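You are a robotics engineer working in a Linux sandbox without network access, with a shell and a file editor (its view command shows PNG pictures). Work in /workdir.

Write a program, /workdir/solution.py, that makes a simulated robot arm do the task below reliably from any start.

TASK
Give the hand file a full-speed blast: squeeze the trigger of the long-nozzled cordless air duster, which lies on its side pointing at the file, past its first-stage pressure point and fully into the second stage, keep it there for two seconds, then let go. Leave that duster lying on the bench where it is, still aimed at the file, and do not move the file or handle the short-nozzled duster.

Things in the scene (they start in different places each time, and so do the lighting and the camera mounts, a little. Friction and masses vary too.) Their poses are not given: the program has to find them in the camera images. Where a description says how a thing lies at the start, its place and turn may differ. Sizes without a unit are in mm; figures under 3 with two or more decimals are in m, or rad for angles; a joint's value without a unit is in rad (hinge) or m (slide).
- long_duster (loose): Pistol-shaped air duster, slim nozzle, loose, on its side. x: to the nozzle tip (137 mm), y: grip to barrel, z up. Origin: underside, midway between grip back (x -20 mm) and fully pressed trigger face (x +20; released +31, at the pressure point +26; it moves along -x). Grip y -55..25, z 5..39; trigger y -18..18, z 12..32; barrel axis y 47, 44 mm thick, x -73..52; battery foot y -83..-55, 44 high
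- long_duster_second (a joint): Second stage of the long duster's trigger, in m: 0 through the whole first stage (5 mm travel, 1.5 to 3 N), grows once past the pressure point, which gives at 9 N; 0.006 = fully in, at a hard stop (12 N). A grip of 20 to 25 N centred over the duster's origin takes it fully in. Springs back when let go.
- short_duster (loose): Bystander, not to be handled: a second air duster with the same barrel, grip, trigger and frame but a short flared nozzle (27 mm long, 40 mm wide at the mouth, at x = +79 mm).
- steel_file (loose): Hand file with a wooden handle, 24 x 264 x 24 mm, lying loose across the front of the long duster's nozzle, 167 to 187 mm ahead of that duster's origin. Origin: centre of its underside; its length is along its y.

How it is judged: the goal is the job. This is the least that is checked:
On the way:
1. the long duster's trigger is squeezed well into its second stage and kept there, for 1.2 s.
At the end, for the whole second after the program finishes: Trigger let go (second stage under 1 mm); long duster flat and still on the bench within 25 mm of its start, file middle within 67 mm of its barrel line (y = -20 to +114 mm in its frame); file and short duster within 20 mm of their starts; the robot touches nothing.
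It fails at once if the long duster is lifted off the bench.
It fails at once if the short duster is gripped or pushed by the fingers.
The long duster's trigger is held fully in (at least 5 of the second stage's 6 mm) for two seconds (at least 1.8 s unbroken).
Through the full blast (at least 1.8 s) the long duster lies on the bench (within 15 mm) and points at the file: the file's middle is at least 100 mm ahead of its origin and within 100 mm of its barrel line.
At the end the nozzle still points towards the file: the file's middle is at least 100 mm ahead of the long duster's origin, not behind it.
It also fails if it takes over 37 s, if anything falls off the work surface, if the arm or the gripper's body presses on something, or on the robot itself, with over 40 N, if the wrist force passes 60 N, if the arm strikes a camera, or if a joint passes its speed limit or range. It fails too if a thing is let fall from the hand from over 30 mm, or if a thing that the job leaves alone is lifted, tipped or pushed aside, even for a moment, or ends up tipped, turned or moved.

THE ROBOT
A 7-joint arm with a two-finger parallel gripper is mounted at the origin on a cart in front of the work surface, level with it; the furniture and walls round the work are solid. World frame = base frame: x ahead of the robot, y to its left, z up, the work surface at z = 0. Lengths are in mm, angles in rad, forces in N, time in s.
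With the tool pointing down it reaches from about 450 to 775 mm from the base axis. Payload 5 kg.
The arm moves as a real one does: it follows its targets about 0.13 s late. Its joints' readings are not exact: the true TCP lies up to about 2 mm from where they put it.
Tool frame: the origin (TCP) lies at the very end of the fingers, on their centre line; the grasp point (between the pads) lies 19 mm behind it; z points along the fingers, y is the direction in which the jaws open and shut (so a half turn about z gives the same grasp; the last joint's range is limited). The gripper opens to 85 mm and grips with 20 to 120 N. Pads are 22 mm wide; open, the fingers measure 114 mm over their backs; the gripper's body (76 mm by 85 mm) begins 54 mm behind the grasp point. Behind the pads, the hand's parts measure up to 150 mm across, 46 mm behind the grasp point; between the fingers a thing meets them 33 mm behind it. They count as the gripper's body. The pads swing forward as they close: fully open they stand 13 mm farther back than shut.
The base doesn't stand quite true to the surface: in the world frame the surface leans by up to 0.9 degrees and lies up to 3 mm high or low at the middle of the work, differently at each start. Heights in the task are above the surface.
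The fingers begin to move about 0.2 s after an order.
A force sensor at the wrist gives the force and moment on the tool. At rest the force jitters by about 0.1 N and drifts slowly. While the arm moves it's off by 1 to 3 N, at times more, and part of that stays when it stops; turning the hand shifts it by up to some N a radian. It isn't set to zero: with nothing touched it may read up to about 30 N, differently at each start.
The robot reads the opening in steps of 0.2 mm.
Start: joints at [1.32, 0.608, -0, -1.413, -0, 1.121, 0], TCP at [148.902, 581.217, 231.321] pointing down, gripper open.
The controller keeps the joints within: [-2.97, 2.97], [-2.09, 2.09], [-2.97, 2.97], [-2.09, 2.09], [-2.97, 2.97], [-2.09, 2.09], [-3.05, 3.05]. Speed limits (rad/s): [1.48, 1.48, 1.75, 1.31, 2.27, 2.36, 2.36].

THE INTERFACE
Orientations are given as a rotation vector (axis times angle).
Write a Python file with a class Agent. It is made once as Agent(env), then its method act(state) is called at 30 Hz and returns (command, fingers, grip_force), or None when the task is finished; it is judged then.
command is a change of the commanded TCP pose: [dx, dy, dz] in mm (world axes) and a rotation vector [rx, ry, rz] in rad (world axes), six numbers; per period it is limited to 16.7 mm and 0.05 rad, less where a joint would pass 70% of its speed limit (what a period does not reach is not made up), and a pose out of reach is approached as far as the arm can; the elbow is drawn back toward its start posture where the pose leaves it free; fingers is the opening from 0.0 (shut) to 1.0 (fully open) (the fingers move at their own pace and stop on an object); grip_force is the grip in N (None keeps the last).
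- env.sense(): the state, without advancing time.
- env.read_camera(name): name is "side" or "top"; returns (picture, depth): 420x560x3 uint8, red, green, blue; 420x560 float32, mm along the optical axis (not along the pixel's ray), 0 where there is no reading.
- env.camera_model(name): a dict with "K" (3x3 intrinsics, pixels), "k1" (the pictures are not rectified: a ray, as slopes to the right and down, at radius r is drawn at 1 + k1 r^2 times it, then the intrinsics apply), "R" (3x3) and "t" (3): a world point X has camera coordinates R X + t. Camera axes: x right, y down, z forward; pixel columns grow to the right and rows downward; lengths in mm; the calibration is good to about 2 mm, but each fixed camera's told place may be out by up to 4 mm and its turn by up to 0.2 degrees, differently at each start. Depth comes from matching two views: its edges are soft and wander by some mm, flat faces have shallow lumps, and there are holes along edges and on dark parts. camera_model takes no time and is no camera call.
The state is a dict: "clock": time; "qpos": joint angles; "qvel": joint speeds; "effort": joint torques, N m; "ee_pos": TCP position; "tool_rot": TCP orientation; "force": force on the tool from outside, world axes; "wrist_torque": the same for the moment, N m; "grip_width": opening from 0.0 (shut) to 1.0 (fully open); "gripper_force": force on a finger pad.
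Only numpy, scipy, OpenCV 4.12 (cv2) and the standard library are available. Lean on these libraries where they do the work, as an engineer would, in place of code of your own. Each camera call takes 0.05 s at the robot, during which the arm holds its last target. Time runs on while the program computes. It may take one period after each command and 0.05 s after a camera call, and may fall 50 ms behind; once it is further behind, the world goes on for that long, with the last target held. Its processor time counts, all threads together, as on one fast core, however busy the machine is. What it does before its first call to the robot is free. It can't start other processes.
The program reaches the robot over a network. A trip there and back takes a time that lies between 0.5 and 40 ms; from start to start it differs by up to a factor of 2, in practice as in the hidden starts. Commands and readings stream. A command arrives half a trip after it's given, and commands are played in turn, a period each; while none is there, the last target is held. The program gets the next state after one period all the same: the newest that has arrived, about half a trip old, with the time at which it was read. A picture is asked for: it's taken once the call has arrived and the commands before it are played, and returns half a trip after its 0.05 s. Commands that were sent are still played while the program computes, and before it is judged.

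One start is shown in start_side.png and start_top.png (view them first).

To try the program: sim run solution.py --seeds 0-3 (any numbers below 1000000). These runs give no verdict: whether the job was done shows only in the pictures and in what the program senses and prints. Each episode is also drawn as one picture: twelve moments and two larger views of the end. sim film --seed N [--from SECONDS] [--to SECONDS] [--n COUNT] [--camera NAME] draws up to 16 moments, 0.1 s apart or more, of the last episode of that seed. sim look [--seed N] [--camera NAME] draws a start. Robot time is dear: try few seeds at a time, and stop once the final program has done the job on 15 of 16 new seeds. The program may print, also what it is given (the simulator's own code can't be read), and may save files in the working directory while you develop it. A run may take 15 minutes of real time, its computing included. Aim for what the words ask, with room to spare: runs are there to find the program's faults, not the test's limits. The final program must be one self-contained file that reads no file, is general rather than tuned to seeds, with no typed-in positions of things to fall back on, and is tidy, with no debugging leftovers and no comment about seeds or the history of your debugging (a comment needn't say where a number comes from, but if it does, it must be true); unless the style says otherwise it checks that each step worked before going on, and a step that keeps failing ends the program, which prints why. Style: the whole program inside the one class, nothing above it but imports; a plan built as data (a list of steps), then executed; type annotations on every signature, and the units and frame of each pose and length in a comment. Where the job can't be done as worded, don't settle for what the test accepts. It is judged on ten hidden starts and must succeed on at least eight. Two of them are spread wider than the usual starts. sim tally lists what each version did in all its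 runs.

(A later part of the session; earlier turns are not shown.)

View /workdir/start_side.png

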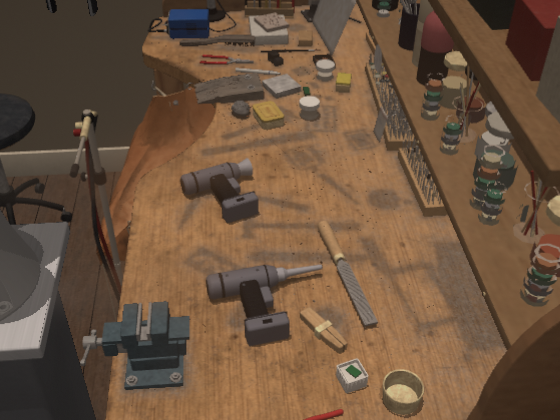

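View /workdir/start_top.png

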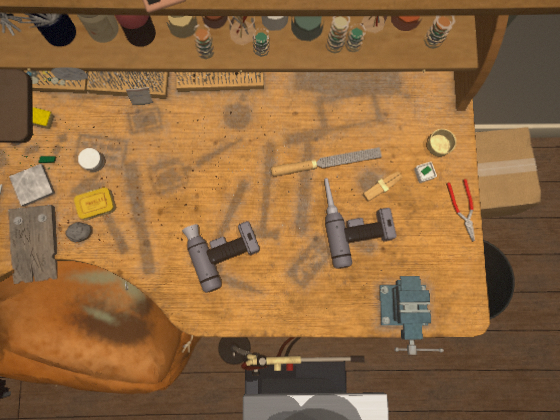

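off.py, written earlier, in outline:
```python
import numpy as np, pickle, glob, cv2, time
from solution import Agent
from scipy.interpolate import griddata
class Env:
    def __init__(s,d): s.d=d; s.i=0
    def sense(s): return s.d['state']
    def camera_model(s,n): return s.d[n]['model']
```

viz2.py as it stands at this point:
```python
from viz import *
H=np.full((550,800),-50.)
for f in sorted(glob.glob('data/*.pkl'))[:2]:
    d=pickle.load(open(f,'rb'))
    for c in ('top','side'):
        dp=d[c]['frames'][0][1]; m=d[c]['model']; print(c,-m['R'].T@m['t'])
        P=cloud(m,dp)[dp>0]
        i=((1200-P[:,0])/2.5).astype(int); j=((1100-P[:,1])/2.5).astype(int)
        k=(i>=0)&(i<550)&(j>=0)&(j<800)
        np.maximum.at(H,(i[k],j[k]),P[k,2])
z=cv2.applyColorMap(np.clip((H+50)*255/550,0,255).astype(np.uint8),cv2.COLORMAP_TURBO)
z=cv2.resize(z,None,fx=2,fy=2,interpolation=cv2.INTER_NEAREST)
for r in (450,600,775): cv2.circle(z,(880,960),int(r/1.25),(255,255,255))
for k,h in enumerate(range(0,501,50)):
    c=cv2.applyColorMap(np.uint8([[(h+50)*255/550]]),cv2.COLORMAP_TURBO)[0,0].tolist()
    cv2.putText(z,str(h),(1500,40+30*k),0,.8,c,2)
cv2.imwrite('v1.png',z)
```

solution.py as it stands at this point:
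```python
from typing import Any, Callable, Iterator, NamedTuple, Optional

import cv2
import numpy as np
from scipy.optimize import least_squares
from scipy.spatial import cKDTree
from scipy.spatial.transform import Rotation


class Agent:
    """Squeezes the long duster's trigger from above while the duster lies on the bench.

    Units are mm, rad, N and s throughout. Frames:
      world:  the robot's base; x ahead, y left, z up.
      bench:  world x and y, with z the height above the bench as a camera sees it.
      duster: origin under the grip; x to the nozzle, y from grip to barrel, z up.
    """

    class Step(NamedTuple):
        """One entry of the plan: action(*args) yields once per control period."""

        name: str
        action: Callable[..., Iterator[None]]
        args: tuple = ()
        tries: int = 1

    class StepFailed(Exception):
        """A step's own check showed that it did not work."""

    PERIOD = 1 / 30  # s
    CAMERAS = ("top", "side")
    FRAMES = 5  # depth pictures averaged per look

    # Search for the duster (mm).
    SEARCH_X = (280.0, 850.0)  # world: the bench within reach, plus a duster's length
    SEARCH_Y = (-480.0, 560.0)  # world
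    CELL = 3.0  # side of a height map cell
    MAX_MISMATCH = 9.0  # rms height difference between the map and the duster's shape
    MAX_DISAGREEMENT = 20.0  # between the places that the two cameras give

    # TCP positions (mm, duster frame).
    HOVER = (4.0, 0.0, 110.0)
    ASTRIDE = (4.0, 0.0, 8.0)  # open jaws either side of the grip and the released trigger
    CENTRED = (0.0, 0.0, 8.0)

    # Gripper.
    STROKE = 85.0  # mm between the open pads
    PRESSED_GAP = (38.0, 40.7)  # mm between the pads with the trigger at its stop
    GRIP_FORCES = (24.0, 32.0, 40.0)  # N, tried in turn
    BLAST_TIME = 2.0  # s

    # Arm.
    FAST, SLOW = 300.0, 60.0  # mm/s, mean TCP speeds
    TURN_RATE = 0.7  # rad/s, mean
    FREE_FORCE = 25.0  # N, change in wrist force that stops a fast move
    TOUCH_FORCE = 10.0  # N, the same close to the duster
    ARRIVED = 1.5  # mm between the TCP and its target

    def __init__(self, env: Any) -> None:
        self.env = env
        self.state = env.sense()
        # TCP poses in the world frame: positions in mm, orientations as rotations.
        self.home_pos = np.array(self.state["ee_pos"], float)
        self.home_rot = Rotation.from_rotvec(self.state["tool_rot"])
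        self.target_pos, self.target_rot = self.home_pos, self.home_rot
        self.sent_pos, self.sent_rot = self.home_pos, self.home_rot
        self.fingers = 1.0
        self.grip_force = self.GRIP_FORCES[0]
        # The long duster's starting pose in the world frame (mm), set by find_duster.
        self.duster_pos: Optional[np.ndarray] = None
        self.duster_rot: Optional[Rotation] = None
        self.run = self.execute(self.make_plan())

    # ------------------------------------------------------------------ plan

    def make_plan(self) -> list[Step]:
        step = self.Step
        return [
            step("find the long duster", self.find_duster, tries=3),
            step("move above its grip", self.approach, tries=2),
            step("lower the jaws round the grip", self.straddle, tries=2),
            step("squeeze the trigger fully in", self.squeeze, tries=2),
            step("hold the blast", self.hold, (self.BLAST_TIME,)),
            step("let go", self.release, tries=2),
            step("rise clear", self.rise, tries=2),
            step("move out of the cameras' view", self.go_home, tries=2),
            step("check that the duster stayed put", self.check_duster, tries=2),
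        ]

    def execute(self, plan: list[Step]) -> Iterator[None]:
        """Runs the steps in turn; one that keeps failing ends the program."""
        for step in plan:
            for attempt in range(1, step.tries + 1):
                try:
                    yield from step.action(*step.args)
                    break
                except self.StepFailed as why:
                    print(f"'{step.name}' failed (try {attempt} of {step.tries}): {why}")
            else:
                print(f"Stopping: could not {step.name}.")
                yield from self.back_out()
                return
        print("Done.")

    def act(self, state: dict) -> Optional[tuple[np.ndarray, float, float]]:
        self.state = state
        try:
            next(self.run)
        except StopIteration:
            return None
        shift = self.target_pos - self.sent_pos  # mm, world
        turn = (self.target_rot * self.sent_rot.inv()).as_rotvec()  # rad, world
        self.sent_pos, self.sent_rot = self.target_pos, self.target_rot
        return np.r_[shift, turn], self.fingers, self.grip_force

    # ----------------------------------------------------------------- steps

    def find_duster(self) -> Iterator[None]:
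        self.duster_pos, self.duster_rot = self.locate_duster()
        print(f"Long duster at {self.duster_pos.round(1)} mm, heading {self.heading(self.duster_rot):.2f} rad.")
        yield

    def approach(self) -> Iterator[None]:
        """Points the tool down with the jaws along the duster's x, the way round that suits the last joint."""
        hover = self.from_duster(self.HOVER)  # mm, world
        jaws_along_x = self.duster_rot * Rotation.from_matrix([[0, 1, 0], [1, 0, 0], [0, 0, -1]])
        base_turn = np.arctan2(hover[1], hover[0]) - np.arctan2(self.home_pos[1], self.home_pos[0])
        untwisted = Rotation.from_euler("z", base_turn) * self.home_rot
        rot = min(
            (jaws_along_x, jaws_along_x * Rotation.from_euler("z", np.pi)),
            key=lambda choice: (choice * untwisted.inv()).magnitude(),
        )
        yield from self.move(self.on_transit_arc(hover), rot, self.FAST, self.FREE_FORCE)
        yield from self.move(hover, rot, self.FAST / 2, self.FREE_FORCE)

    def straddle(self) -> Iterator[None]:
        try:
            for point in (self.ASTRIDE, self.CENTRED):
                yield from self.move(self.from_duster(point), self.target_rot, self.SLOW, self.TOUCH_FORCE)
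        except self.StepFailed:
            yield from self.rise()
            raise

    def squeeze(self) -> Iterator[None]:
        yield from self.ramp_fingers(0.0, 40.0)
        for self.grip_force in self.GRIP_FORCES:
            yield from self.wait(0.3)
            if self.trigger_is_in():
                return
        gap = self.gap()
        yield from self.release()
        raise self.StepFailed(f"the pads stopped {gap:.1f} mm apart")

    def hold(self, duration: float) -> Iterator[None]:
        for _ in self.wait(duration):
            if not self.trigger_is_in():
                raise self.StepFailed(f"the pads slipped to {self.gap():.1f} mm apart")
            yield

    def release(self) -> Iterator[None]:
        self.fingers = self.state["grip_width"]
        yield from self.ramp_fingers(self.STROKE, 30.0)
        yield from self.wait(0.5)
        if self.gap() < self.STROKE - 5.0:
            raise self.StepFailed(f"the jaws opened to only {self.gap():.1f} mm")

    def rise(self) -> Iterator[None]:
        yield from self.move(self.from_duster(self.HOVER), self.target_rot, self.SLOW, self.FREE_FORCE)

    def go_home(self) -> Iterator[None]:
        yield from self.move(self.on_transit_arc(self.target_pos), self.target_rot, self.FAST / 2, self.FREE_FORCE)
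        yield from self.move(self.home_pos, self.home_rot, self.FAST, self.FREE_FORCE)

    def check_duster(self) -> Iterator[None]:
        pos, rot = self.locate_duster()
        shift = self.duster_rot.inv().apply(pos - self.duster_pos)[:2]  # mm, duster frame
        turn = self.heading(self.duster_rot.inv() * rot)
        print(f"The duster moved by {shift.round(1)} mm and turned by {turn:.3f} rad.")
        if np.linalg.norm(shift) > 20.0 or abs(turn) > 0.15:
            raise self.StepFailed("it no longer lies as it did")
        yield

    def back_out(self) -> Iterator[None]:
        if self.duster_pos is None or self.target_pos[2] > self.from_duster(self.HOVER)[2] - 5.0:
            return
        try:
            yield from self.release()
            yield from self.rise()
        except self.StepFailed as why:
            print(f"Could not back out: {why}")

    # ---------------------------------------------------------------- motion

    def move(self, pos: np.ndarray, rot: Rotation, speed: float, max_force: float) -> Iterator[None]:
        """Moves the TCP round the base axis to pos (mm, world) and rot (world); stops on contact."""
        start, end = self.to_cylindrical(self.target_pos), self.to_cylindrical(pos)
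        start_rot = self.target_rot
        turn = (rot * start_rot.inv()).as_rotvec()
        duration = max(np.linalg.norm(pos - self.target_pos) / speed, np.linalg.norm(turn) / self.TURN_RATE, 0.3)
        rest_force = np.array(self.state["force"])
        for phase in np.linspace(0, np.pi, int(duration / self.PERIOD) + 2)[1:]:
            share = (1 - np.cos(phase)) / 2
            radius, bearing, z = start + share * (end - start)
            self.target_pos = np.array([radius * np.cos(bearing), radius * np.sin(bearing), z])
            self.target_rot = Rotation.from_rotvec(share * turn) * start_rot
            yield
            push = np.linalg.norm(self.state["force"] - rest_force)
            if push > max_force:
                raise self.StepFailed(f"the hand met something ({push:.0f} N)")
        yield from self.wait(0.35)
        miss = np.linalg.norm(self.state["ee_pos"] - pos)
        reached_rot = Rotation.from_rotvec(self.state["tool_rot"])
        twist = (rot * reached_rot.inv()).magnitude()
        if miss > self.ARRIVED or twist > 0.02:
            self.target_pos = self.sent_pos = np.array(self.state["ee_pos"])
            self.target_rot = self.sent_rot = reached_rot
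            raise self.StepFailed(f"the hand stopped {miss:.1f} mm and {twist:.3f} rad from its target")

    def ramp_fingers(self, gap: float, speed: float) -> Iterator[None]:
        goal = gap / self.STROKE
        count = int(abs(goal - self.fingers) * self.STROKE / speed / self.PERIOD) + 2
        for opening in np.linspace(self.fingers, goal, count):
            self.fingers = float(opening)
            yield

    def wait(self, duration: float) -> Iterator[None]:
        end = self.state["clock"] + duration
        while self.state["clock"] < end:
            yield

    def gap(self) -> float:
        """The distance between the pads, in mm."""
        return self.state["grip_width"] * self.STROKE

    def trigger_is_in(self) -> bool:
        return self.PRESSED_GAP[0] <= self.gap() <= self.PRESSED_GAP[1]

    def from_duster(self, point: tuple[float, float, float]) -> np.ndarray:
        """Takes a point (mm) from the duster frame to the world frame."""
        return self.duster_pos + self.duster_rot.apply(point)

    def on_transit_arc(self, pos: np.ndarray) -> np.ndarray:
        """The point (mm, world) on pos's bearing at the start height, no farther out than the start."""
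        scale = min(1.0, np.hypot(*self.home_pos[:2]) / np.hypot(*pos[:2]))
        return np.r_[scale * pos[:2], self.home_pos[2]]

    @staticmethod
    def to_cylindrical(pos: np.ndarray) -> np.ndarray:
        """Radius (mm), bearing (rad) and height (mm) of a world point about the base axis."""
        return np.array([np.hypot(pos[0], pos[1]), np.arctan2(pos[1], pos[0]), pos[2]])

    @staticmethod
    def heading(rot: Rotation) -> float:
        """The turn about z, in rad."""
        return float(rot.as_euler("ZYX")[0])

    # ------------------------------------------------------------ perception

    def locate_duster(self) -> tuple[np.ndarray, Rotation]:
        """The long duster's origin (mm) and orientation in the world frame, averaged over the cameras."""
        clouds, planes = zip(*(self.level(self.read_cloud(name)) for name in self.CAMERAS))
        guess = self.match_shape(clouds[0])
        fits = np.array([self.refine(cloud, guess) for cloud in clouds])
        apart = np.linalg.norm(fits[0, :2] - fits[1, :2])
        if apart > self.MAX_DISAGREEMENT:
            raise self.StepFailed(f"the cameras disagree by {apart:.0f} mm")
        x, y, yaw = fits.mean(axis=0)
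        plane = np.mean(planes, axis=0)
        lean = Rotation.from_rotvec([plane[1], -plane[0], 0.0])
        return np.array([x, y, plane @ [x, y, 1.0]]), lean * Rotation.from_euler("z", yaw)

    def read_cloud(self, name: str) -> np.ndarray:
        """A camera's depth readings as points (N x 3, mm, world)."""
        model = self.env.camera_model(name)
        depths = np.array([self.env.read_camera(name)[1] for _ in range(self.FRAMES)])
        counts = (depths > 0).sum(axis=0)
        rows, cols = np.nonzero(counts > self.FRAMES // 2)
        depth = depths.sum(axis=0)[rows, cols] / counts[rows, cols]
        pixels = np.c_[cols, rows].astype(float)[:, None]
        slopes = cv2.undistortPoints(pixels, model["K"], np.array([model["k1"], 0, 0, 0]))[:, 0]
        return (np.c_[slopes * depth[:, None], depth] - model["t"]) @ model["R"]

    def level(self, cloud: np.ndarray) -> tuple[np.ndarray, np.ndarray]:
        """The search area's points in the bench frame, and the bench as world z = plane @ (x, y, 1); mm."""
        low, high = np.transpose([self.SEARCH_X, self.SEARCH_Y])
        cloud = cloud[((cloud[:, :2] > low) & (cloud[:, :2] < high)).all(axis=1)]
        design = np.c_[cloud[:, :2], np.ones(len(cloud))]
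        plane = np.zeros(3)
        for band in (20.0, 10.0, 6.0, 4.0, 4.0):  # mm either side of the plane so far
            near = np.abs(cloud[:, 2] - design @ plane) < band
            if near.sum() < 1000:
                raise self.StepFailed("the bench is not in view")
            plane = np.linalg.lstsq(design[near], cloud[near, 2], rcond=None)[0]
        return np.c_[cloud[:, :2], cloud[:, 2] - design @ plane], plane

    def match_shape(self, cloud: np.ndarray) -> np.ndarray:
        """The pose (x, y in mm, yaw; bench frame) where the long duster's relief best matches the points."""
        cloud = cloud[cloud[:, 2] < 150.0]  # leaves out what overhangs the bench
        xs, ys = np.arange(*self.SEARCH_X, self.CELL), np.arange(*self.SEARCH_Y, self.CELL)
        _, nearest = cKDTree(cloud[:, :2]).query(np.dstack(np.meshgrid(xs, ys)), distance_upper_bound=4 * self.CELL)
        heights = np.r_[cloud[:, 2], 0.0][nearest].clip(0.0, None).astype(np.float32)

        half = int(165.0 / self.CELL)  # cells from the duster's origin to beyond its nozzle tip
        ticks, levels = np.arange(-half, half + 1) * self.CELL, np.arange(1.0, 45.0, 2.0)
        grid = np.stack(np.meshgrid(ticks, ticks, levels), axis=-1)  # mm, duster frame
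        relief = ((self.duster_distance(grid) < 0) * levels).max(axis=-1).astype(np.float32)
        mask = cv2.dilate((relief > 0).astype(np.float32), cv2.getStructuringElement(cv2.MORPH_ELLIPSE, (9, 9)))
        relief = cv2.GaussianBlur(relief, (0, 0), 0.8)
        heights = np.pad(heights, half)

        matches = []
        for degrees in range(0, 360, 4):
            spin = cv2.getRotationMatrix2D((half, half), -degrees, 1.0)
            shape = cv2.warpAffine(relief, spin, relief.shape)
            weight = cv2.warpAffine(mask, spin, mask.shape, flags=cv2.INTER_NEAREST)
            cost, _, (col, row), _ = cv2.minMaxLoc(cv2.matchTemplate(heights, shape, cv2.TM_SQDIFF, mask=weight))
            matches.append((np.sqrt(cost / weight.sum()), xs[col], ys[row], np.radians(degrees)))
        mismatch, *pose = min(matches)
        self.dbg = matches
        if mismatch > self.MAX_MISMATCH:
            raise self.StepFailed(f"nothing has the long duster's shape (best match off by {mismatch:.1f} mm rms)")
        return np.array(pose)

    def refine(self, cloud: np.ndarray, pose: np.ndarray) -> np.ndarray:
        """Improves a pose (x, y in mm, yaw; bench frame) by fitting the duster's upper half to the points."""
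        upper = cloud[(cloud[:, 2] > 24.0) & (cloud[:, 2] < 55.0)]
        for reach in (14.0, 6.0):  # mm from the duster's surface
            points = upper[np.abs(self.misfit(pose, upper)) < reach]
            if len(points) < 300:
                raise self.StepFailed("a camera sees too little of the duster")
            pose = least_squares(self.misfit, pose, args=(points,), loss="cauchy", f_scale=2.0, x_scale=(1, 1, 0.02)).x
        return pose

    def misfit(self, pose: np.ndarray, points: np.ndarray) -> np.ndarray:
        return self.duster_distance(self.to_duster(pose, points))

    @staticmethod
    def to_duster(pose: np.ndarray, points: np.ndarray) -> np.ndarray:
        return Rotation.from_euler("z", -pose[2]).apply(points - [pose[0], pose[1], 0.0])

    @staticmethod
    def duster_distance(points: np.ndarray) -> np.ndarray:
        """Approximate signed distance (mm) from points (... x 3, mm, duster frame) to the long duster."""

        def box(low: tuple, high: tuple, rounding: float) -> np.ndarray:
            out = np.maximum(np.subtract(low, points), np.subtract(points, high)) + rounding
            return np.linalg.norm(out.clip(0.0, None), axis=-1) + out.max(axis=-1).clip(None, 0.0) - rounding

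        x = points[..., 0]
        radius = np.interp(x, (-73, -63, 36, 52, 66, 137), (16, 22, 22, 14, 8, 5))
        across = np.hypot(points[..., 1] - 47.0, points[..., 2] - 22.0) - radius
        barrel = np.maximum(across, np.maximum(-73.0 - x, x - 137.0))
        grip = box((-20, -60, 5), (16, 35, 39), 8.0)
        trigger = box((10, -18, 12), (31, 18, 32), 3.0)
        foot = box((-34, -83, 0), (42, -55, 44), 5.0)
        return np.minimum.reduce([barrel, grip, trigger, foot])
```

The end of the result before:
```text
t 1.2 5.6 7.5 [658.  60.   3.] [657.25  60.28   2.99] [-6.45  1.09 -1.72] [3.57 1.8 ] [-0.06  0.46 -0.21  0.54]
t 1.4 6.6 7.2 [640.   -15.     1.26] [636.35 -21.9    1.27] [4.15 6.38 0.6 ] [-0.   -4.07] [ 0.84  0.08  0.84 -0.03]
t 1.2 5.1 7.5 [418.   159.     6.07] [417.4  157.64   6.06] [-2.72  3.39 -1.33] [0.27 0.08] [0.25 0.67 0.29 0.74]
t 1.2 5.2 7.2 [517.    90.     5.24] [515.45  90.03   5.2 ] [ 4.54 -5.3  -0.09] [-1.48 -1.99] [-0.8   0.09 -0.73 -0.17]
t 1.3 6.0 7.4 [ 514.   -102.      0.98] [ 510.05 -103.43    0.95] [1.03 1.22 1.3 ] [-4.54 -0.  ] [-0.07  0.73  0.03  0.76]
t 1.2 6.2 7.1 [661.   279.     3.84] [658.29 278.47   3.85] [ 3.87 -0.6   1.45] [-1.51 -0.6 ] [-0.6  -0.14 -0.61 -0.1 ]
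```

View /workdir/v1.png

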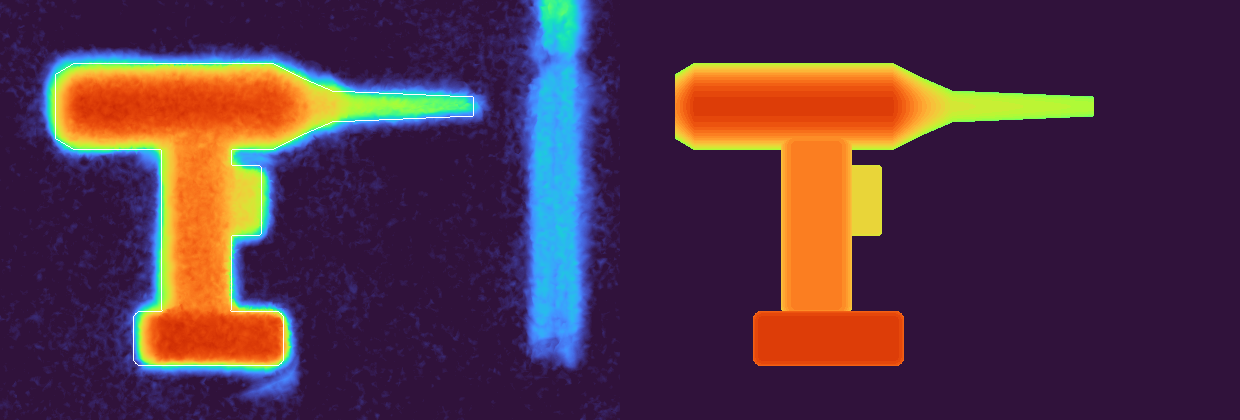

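```bash
cd /workdir; python - <<'E'
s=open('solution.py').read()
a=s.index('    def match_shape'); b=s.index('    def refine')
s=s[:a]+'''    def match_bodies(self, cloud: np.ndarray) -> list[np.ndarray]:
        """Up to two poses (x, y in mm, yaw; bench frame) at which the body both dusters share matches the points."""
        cloud = cloud[cloud[:, 2] < 150.0]  # leaves out what overhangs the bench
        xs, ys = np.arange(*self.SEARCH_X, self.CELL), np.arange(*self.SEARCH_Y, self.CELL)
        half = int(105.0 / self.CELL)  # cells from a duster's origin to beyond its body
        heights = np.pad(self.seen_relief(cloud, xs, ys), half)

        ticks = np.arange(-half, half + 1) * self.CELL  # mm, duster frame
        body = self.model_relief(ticks, ticks)
        mask = cv2.dilate((body > 10.0).astype(np.float32), cv2.getStructuringElement(cv2.MORPH_ELLIPSE, (9, 9)))
        mask[:, ticks > self.NOZZLE_X[0]] = 0.0

        yaws, costs = np.radians(np.arange(0, 360, 5)), []
        for yaw in yaws:
            spin = cv2.getRotationMatrix2D((half, half), -np.degrees(yaw), 1.0)
            shape = cv2.warpAffine(body, spin, body.shape)
            weight = cv2.warpAffine(mask, spin, mask.shape, flags=cv2.INTER_NEAREST)
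            costs.append(cv2.matchTemplate(heights, shape, cv2.TM_SQDIFF, mask=weight) / weight.sum())
        cost, best_yaw = np.min(costs, axis=0), yaws[np.argmin(costs, axis=0)]

        poses = []
        for _ in range(2):
            least, most, (col, row), _ = cv2.minMaxLoc(cost)
            print('DBG body', least**.5)
            if least < self.MAX_BODY_MISMATCH**2:
                poses.append(np.array([xs[col], ys[row], best_yaw[row, col]]))
            cv2.circle(cost, (col, row), int(60.0 / self.CELL), most, cv2.FILLED)
        print('DBG rest', cost.min()**.5)
        return poses

    def pick_long(self, cloud: np.ndarray, poses: list[np.ndarray]) -> np.ndarray:
        """Of the poses (x, y in mm, yaw; bench frame), the one that has the long, slim nozzle."""
        if not poses:
            raise self.StepFailed("no duster is in view")
        xs = np.arange(*self.NOZZLE_X, self.CELL)  # mm, duster frame
        ys = self.BARREL_Y + np.arange(-21.0, 22.0, self.CELL)
        nozzle = self.model_relief(xs, ys)
        seen = np.array([self.seen_relief(self.to_duster(pose, cloud), xs, ys) for pose in poses])
        mismatch = np.sqrt(((seen - nozzle) ** 2).mean(axis=(1, 2)))
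        print('DBG nozzle', mismatch)
        if mismatch.min() > self.MAX_NOZZLE_MISMATCH:
            raise self.StepFailed(f"no duster has the long nozzle (best match off by {mismatch.min():.1f} mm rms)")
        return poses[int(mismatch.argmin())]

    def seen_relief(self, cloud: np.ndarray, xs: np.ndarray, ys: np.ndarray) -> np.ndarray:
        """The points' heights on a grid (mm, in the points' frame); rows along ys, 0 where nothing is seen."""
        _, nearest = cKDTree(cloud[:, :2]).query(np.dstack(np.meshgrid(xs, ys)), distance_upper_bound=4 * self.CELL)
        return np.r_[cloud[:, 2], 0.0][nearest].clip(0.0, None).astype(np.float32)

    def model_relief(self, xs: np.ndarray, ys: np.ndarray) -> np.ndarray:
        """The long duster's heights on a grid (mm, duster frame), softened as the depth edges are."""
        levels = np.arange(1.0, 45.0, 2.0)
        inside = self.duster_distance(np.stack(np.meshgrid(xs, ys, levels), axis=-1)) < 0
        return cv2.GaussianBlur((inside * levels).max(axis=-1).astype(np.float32), (0, 0), 1.0)

'''+s[b:]
s=s.replace('''        guess = self.match_shape(clouds[0])
''','''        top = clouds[0]
        guess = self.pick_long(top, [self.refine(top, pose) for pose in self.match_bodies(top)])
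''')
s=s.replace('''    MAX_MISMATCH = 9.0  # rms height difference between the map and the duster's shape
''','''    NOZZLE_X = (52.0, 137.0)  # duster frame
    BARREL_Y = 47.0  # duster frame
    MAX_BODY_MISMATCH = 10.0  # rms difference between the heights seen and the duster's shape
    MAX_NOZZLE_MISMATCH = 8.0  # the same, over the nozzle
''')
s=s.replace("(-34, -83, 0), (42, -55, 44)","(-30, -83, 0), (44, -55, 44)")
open('solution.py','w').write(s)
E
cat > off2.py <<'E'
from off import *
import sys
gx,gy=np.meshgrid(np.arange(-90,150,.5),np.arange(85,-100,-.5)); rows=[]
for f in sorted(glob.glob('data/*.pkl')):
    d=pickle.load(open(f,'rb')); a=Agent(Env(d)); t=time.process_time()
    cl,pl=zip(*(a.level(a.read_cloud(n)) for n in a.CAMERAS))
    g=a.pick_long(cl[0],[a.refine(cl[0],p) for p in a.match_bodies(cl[0])]); fits=np.array([a.refine(c,g) for c in cl])
    print('t %.1f'%(time.process_time()-t),g,(fits[1]-fits[0])*[1,1,57.3])
    m=(a.duster_distance(np.dstack([gx,gy,gx*0+22]))<0).astype(np.uint8); row=[]
    for n,p,q in zip(a.CAMERAS,fits,pl):
        c,s=np.cos(p[2]),np.sin(p[2]); X=p[0]+c*gx-s*gy; Y=p[1]+s*gx+c*gy; Z=22+q[0]*X+q[1]*Y+q[2]
        M=d[n]['model']; uv=cv2.projectPoints(np.dstack([X,Y,Z]).reshape(-1,3),cv2.Rodrigues(M['R'])[0],M['t'],M['K'],np.array([M['k1'],0,0,0]))[0].reshape(*gx.shape,2).astype(np.float32)
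        im=cv2.remap(np.ascontiguousarray(d[n]['frames'][0][0][...,::-1]),uv,None,cv2.INTER_CUBIC)
        cv2.drawContours(im,cv2.findContours(m,1,1)[0],-1,(0,255,0)); row.append(im)
    rows.append(np.hstack(row))
cv2.imwrite('v1.png',np.hstack([np.vstack(rows[:3]),np.vstack(rows[3:6])]))
E
python off2.py
```

View /workdir/v1.png

```text
DBG body 5.154594386781207
DBG body 6.014016944671092
DBG rest 16.974894
DBG nozzle [ 5.85 12.17]
t 1.4 [657.37  60.24   2.99] [-6.75  1.14 -1.58]
DBG body 5.235945827439942
DBG body 6.495272751411935
DBG rest 18.46646
DBG nozzle [12.72  5.64]
t 1.3 [636.28 -22.16   1.26] [ 3.75  6.13 -0.16]
DBG body 4.644719330979453
DBG body 5.069113849793469
DBG rest 18.190168
DBG nozzle [ 4.91 40.39]
t 1.3 [417.31 157.67   6.06] [-3.29  3.52 -1.61]
DBG body 4.92522149531918
DBG body 5.134406784247139
DBG rest 18.107492
DBG nozzle [ 4.02 12.2 ]
t 1.3 [515.49  89.97   5.2 ] [ 4.36 -4.83 -0.7 ]
DBG body 5.141658226925411
DBG body 5.565248646078249
DBG rest 18.250772
DBG nozzle [12.42  4.08]
t 1.3 [ 509.83 -103.67    0.95] [1.2  1.27 1.23]
DBG body 4.870854693850803
DBG body 5.116481679912847
DBG rest 18.089571
DBG nozzle [11.92  6.64]
t 1.3 [658.54 278.69   3.84] [ 4.13 -0.58  1.14]
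```

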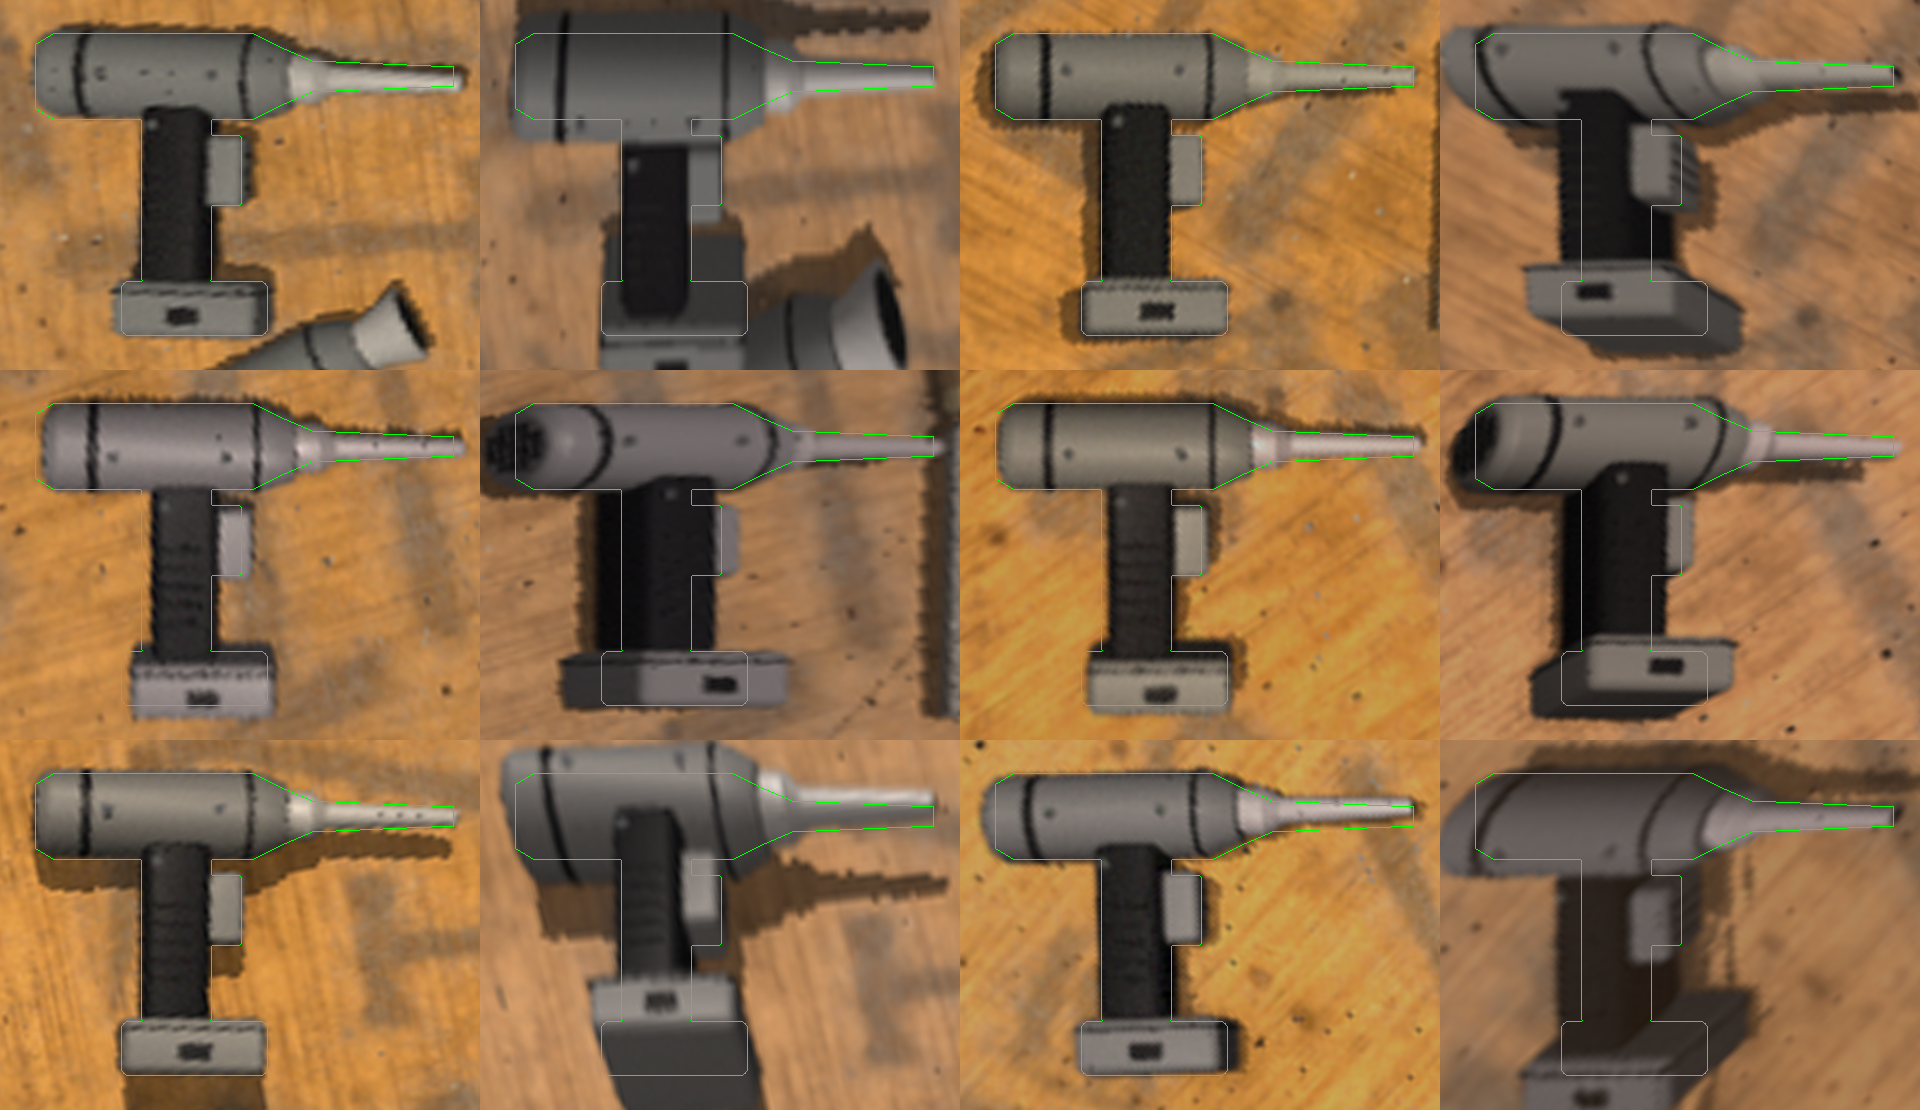

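```bash
cd /workdir; python - <<'E'
s=open('solution.py').read()
s=s.replace('''        cloud = cloud[cloud[:, 2] < 150.0]  # leaves out what overhangs the bench
''','')
s=s.replace('''        low, high = np.transpose([self.SEARCH_X, self.SEARCH_Y])
        cloud = cloud[((cloud[:, :2] > low) & (cloud[:, :2] < high)).all(axis=1)]''','''        low, high = np.transpose([self.SEARCH_X, self.SEARCH_Y, self.SEARCH_Z])
        cloud = cloud[((cloud > low) & (cloud < high)).all(axis=1)]''')
s=s.replace('''    CELL = 3.0''','''    SEARCH_Z = (-30.0, 130.0)  # world: leaves out the floor and the shelves overhead
    CELL = 3.0''')
s=s.replace("MAX_BODY_MISMATCH = 10.0","MAX_BODY_MISMATCH = 12.0").replace("MAX_NOZZLE_MISMATCH = 8.0","MAX_NOZZLE_MISMATCH = 9.5")
s=s.replace("fits.mean(axis=0)","np.average(fits, axis=0, weights=self.CAMERA_WEIGHTS)")
s=s.replace('''    FRAMES = 5''','''    CAMERA_WEIGHTS = (0.6, 0.4)  # the top camera sees more of the duster's outline
    FRAMES = 5''')
open('solution.py','w').write(s)
E
cat > tail_trace.txt <<'E'

_A=Agent
class Agent(_A):
    n=0; f0=None
    def act(self,s):
        r=super().act(s); self.n+=1
        if self.duster_pos is not None:
            p=self.duster_rot.inv().apply(s['ee_pos']-self.duster_pos)
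            if p[2]<100 and self.f0 is None: self.f0=s['force'].copy()
            if (p[2]<15 and self.n%3==0) or (p[2]<100 and self.n%10==0):
                print('%.2f'%s['clock'],p.round(1),self.duster_rot.inv().apply(s['force']-self.f0).round(1),'cmd %.1f gap %.1f gf %.1f'%(self.fingers*85,s['grip_width']*85,s['gripper_force']))
        return r
E
cat solution.py tail_trace.txt > dbg.py; sim run dbg.py --seeds 0
```

```text
seed 0: ran (23.33 s, 1.49 s of it while the program computed)
  peaks (forces smoothed over 0.04 s; joint_speed as a share of its limit): {'wrist_N': 16.06, 'joint_speed': 0.53}
  printed:
    DBG body 5.0969097423948115
    DBG body 5.844795663882448
    DBG rest 17.024366
    DBG nozzle [ 5.9084473 12.192734 ]
    Long duster at [654.7  60.6   2.7] mm, heading 2.98 rad.
    5.96 [ 3.9 -0.  89.5] [-0.2 -0.6  0.2] cmd 85.0 gap 85.0 gf 0.0
    6.29 [ 3.9  0.  61.2] [1.  0.5 0.3] cmd 85.0 gap 85.0 gf 0.0
    6.62 [ 4.  -0.  32.2] [ 0.8 -0.4 -0.3] cmd 85.0 gap 85.0 gf 0.0
    6.96 [ 4.   0.  12.6] [ 0.7 -0.1 -0.5] cmd 85.0 gap 85.0 gf 0.0
    6.99 [ 4.   0.  11.5] [ 0.1 -0.4 -0.6] cmd 85.0 gap 85.0 gf 0.0
    7.09 [4.1 0.  9.2] [ 0.8 -0.8 -0.5] cmd 85.0 gap 85.0 gf 0.0
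    7.19 [4.  0.  8.3] [ 0.2 -0.8 -0.2] cmd 85.0 gap 85.0 gf 0.0
    7.29 [4.  0.  8.1] [ 0.4 -0.9 -0.6] cmd 85.0 gap 85.0 gf 0.0
    7.39 [4. 0. 8.] [ 0.2 -0.6 -0.3] cmd 85.0 gap 85.0 gf 0.0
    7.49 [4. 0. 8.] [ 0.2 -0.7 -0.4] cmd 85.0 gap 85.0 gf 0.0
    7.59 [3.5 0.  8. ] [ 0.3 -0.8 -0.6] cmd 85.0 gap 85.0 gf 0.0
    7.62 [3.2 0.  8. ] [ 0.4 -0.8 -1. ] cmd 85.0 gap 85.0 gf 0.0
    7.69 [2.3 0.  8. ] [ 0.3 -1.  -0.3] cmd 85.0 gap 85.0 gf 0.0
    7.79 [0.9 0.  8. ] [-0.1 -1.1 -0.6] cmd 85.0 gap 85.0 gf 0.0
    7.89 [0.2 0.  8. ] [-0.2 -0.7 -0.2] cmd 85.0 gap 85.0 gf 0.0
    7.96 [0.1 0.  8. ] [ 0.2 -0.5 -0.4] cmd 85.0 gap 85.0 gf 0.0
    7.99 [0.1 0.  8. ] [ 0.2 -0.3 -0.5] cmd 85.0 gap 85.0 gf 0.0
    8.09 [0. 0. 8.] [ 0.1 -0.8 -0.3] cmd 85.0 gap 85.0 gf 0.0
    8.19 [0. 0. 8.] [-0.  -0.7 -0.2] cmd 82.3 gap 85.0 gf 0.0
    8.29 [-0.  0.  8.] [ 0.1 -0.7 -0.4] cmd 78.4 gap 85.0 gf 0.0
    8.39 [0. 0. 8.] [ 0.2 -0.4 -0.4] cmd 74.4 gap 83.8 gf 0.0
    8.49 [-0.  0.  8.] [-0.1 -0.5 -0.5] cmd 70.4 gap 79.8 gf 0.0
    8.59 [-0.  0.  8.] [ 0.1 -0.6 -0.4] cmd 66.4 gap 75.8 gf 0.0
    8.62 [-0.  0.  8.] [-0.  -0.5 -0.4] cmd 65.1 gap 74.4 gf 0.0
    8.69 [0. 0. 8.] [ 0.2 -0.6 -0.3] cmd 62.4 gap 71.9 gf 0.0
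    8.79 [-0.  0.  8.] [-0.  -0.6 -0.4] cmd 58.4 gap 67.9 gf 0.0
    8.89 [0.1 0.  8. ] [ 2.1 -0.5  1.6] cmd 54.5 gap 63.9 gf 1.0
    8.96 [0.2 0.  8. ] [ 2.3 -0.5  2. ] cmd 51.8 gap 61.3 gf 1.1
    8.99 [ 0.2 -0.   8. ] [ 2.7 -0.5  2.3] cmd 50.5 gap 59.9 gf 1.2
    9.09 [ 0.2 -0.   8. ] [ 3.5 -0.5  2.7] cmd 46.5 gap 55.9 gf 1.5
    9.19 [0.5 0.  8. ] [ 6.1 -0.2  4.9] cmd 42.5 gap 52.0 gf 2.7
    9.29 [0.5 0.  8. ] [ 4.8 -0.4  3.8] cmd 38.5 gap 48.0 gf 2.2
    9.39 [-0.  -0.1  8.2] [ 0.8 -0.2  8.2] cmd 34.5 gap 44.2 gf 9.4
    9.49 [-1.2 -0.1  8.7] [-6.8 -0.5 10.4] cmd 30.5 gap 40.4 gf 15.0
    9.59 [-1.2 -0.1  8.8] [-6.8 -0.3 13.5] cmd 26.6 gap 39.0 gf 22.4
    9.62 [-1.2 -0.1  8.8] [-6.6 -0.4 13.9] cmd 25.2 gap 39.0 gf 22.4
    9.69 [-1.1 -0.1  8.8] [-6.4 -0.4 13.6] cmd 22.6 gap 39.0 gf 22.4
    9.79 [-1.1 -0.1  8.8] [-6.2 -0.2 13.7] cmd 18.6 gap 39.0 gf 22.4
    9.89 [-1.1 -0.2  8.8] [-6.1  0.1 13.7] cmd 14.6 gap 39.0 gf 22.4
    9.96 [-1.1 -0.1  8.8] [-6.4 -0.1 13.8] cmd 12.0 gap 39.0 gf 22.4
    9.99 [-1.1 -0.1  8.8] [-6.2 -0.2 13.8] cmd 10.6 gap 39.0 gf 22.4
    10.09 [-1.1 -0.1  8.8] [-6.1 -0.1 13.9] cmd 6.6 gap 39.0 gf 22.4
    10.19 [-1.1 -0.1  8.8] [-6.4 -0.3 13.9] cmd 2.7 gap 39.0 gf 22.4
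    10.29 [-1.1 -0.1  8.8] [-6.3  0.1 13.7] cmd 0.0 gap 39.0 gf 22.4
    10.39 [-1.2 -0.1  8.8] [-6.4 -0.1 13.4] cmd 0.0 gap 39.0 gf 22.4
    10.49 [-1.1 -0.1  8.8] [-6.2  0.2 13.6] cmd 0.0 gap 39.0 gf 22.4
    10.59 [-1.1 -0.1  8.8] [-6.5  0.  13.8] cmd 0.0 gap 39.0 gf 22.4
    10.62 [-1.2 -0.1  8.8] [-6.3  0.2 13.8] cmd 0.0 gap 39.0 gf 22.4
    10.69 [-1.2 -0.1  8.8] [-6.4  0.2 13.8] cmd 0.0 gap 39.0 gf 22.4
    10.79 [-1.1 -0.1  8.8] [-6.4  0.5 13.6] cmd 0.0 gap 39.0 gf 22.4
    10.89 [-1.2 -0.   8.8] [-6.4  0.5 14. ] cmd 0.0 gap 39.0 gf 22.4
    10.96 [-1.2 -0.   8.8] [-6.5  0.5 13.6] cmd 0.0 gap 39.0 gf 22.4
    10.99 [-1.2 -0.1  8.8] [-6.3  0.3 13.6] cmd 0.0 gap 39.0 gf 22.4
    11.09 [-1.2 -0.1  8.8] [-6.5  0.3 13.9] cmd 0.0 gap 39.0 gf 22.4
    11.19 [-1.1 -0.1  8.8] [-6.4  0.4 13.9] cmd 0.0 gap 39.0 gf 22.4
    11.29 [-1.2 -0.1  8.8] [-6.4  0.5 13.6] cmd 0.0 gap 39.0 gf 22.4
    11.39 [-1.2 -0.1  8.8] [-6.4  0.5 13.9] cmd 0.0 gap 39.0 gf 22.4
    11.49 [-1.2 -0.1  8.8] [-6.3  0.5 13.9] cmd 0.0 gap 39.0 gf 22.4
    11.59 [-1.2 -0.1  8.8] [-6.4  0.4 14. ] cmd 0.0 gap 39.0 gf 22.4
    11.62 [-1.2 -0.1  8.8] [-6.3  0.4 13.9] cmd 0.0 gap 39.0 gf 22.4
    11.69 [-1.1 -0.1  8.8] [-6.2  0.4 13.8] cmd 0.0 gap 39.0 gf 22.4
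    11.79 [-1.2 -0.1  8.8] [-6.6  0.4 13.3] cmd 0.0 gap 39.0 gf 22.4
    11.89 [-1.2 -0.1  8.8] [-6.8  0.5 13.6] cmd 0.0 gap 39.0 gf 22.4
    11.96 [-1.2 -0.1  8.8] [-6.6  0.4 13.7] cmd 0.0 gap 39.0 gf 22.4
    11.99 [-1.2 -0.   8.8] [-6.5  0.3 13.8] cmd 0.0 gap 39.0 gf 22.4
    12.09 [-1.2 -0.1  8.8] [-6.7  0.3 13.9] cmd 0.0 gap 39.0 gf 22.4
    12.19 [-1.2 -0.1  8.8] [-6.5  0.4 13.7] cmd 0.0 gap 39.0 gf 22.4
    12.29 [-1.2 -0.1  8.8] [-6.4  0.4 13.7] cmd 0.0 gap 39.0 gf 22.4
    12.39 [-1.2 -0.1  8.8] [-6.7  0.3 13.8] cmd 0.0 gap 39.0 gf 22.4
    12.49 [-1.2 -0.1  8.8] [-6.5  0.3 13.9] cmd 0.0 gap 39.0 gf 22.4
    12.59 [-1.2 -0.1  8.8] [-6.3  0.3 13.6] cmd 0.0 gap 39.0 gf 22.4
    12.62 [-1.1 -0.1  8.8] [-6.6  0.4 13.7] cmd 39.0 gap 39.0 gf 22.4
    12.69 [-1.2 -0.1  8.8] [-6.5  0.4 13.7] cmd 41.0 gap 39.0 gf 22.4
    12.79 [-1.2 -0.1  8.8] [-6.6  0.2 13.7] cmd 44.0 gap 39.0 gf 22.4
    12.89 [-0.9 -0.1  8.7] [-3.7  0.3 11.6] cmd 47.0 gap 40.0 gf 14.0
    12.96 [-0.3 -0.   8.4] [ 2.1  0.3 11.6] cmd 49.0 gap 42.0 gf 10.1
    12.99 [ 0.  -0.   8.3] [ 4.8  0.4 11. ] cmd 50.0 gap 43.0 gf 8.3
    13.09 [ 0.2 -0.1  8.1] [ 0.9 -0.8  3.6] cmd 53.0 gap 46.0 gf 2.9
    13.19 [ 0.2 -0.   8. ] [ 2.2 -0.9 -0. ] cmd 56.0 gap 49.0 gf 1.1
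    13.29 [0.1 0.  7.9] [ 0.2 -0.2 -0.5] cmd 59.0 gap 52.0 gf 0.0
    13.39 [0. 0. 8.] [ 0.2 -0.3 -0.1] cmd 62.0 gap 54.9 gf 0.0
    13.49 [-0.  0.  8.] [ 0.6 -0.3 -0.2] cmd 65.0 gap 57.9 gf 0.0
    13.59 [0. 0. 8.] [ 0.5 -0.3 -0.3] cmd 68.0 gap 60.9 gf 0.0
    13.62 [0. 0. 8.] [ 0.5 -0.2 -0.3] cmd 69.0 gap 61.9 gf 0.0
    13.69 [-0.  0.  8.] [ 0.3 -0.5 -0. ] cmd 71.0 gap 63.9 gf 0.0
    13.79 [-0.  0.  8.] [ 0.6 -0.2 -0.4] cmd 74.0 gap 66.9 gf 0.0
    13.89 [-0.  0.  8.] [ 0.4 -0.4 -0.4] cmd 77.0 gap 69.9 gf 0.0
    13.96 [ 0. -0.  8.] [ 0.7 -0.2  0. ] cmd 79.0 gap 71.9 gf 0.0
    13.99 [-0.  0.  8.] [ 0.4 -0.2 -0.1] cmd 80.0 gap 72.9 gf 0.0
    14.09 [-0.  0.  8.] [ 0.5 -0.2 -0.4] cmd 83.0 gap 75.8 gf 0.0
    14.19 [-0.  0.  8.] [ 0.5 -0.1 -0.1] cmd 85.0 gap 78.8 gf 0.0
    14.29 [0. 0. 8.] [ 0.5 -0.5 -0.3] cmd 85.0 gap 81.8 gf 0.0
    14.39 [-0.  0.  8.] [ 0.6 -0.3 -0.3] cmd 85.0 gap 84.8 gf 0.0
    14.49 [0. 0. 8.] [ 0.5 -0.3 -0.3] cmd 85.0 gap 85.0 gf 0.0
    14.59 [-0. -0.  8.] [ 0.5 -0.4 -0.4] cmd 85.0 gap 85.0 gf 0.0
    14.62 [0. 0. 8.] [ 0.5 -0.1 -0.4] cmd 85.0 gap 85.0 gf 0.0
    14.69 [-0.  0.  8.] [ 0.6 -0.2 -0.2] cmd 85.0 gap 85.0 gf 0.0
    14.79 [0.  0.  8.1] [ 0.5 -0.1 -0.3] cmd 85.0 gap 85.0 gf 0.0
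    14.89 [0.1 0.  8.8] [ 0.3  0.  -0.6] cmd 85.0 gap 85.0 gf 0.0
    14.96 [ 0.1  0.  10.1] [ 0.6 -0.5 -0.5] cmd 85.0 gap 85.0 gf 0.0
    14.99 [ 0.2  0.  11. ] [ 0.6 -0.4 -0.6] cmd 85.0 gap 85.0 gf 0.0
    15.09 [ 0.3  0.  14.6] [ 1.  -0.9 -0.4] cmd 85.0 gap 85.0 gf 0.0
    15.29 [ 0.7  0.  26.1] [ 0.3 -0.9 -1.1] cmd 85.0 gap 85.0 gf 0.0
    15.62 [ 1.8  0.  53.7] [-1.2 -1.  -0.4] cmd 85.0 gap 85.0 gf 0.0
    15.96 [ 2.9  0.  83.2] [ 0.  -0.8 -0.6] cmd 85.0 gap 85.0 gf 0.0
    DBG body 5.259710504956263
    DBG body 5.7716221826821705
    DBG rest 17.14027
    DBG nozzle [ 6.299497 12.180336]
    The duster moved by [-7.6 -0.3] mm and turned by 0.010 rad.
    Done.
seed 0 drawn, picture: /workdir/pics/film_7_0.png
1 run
```

View /workdir/pics/film_7_0.png

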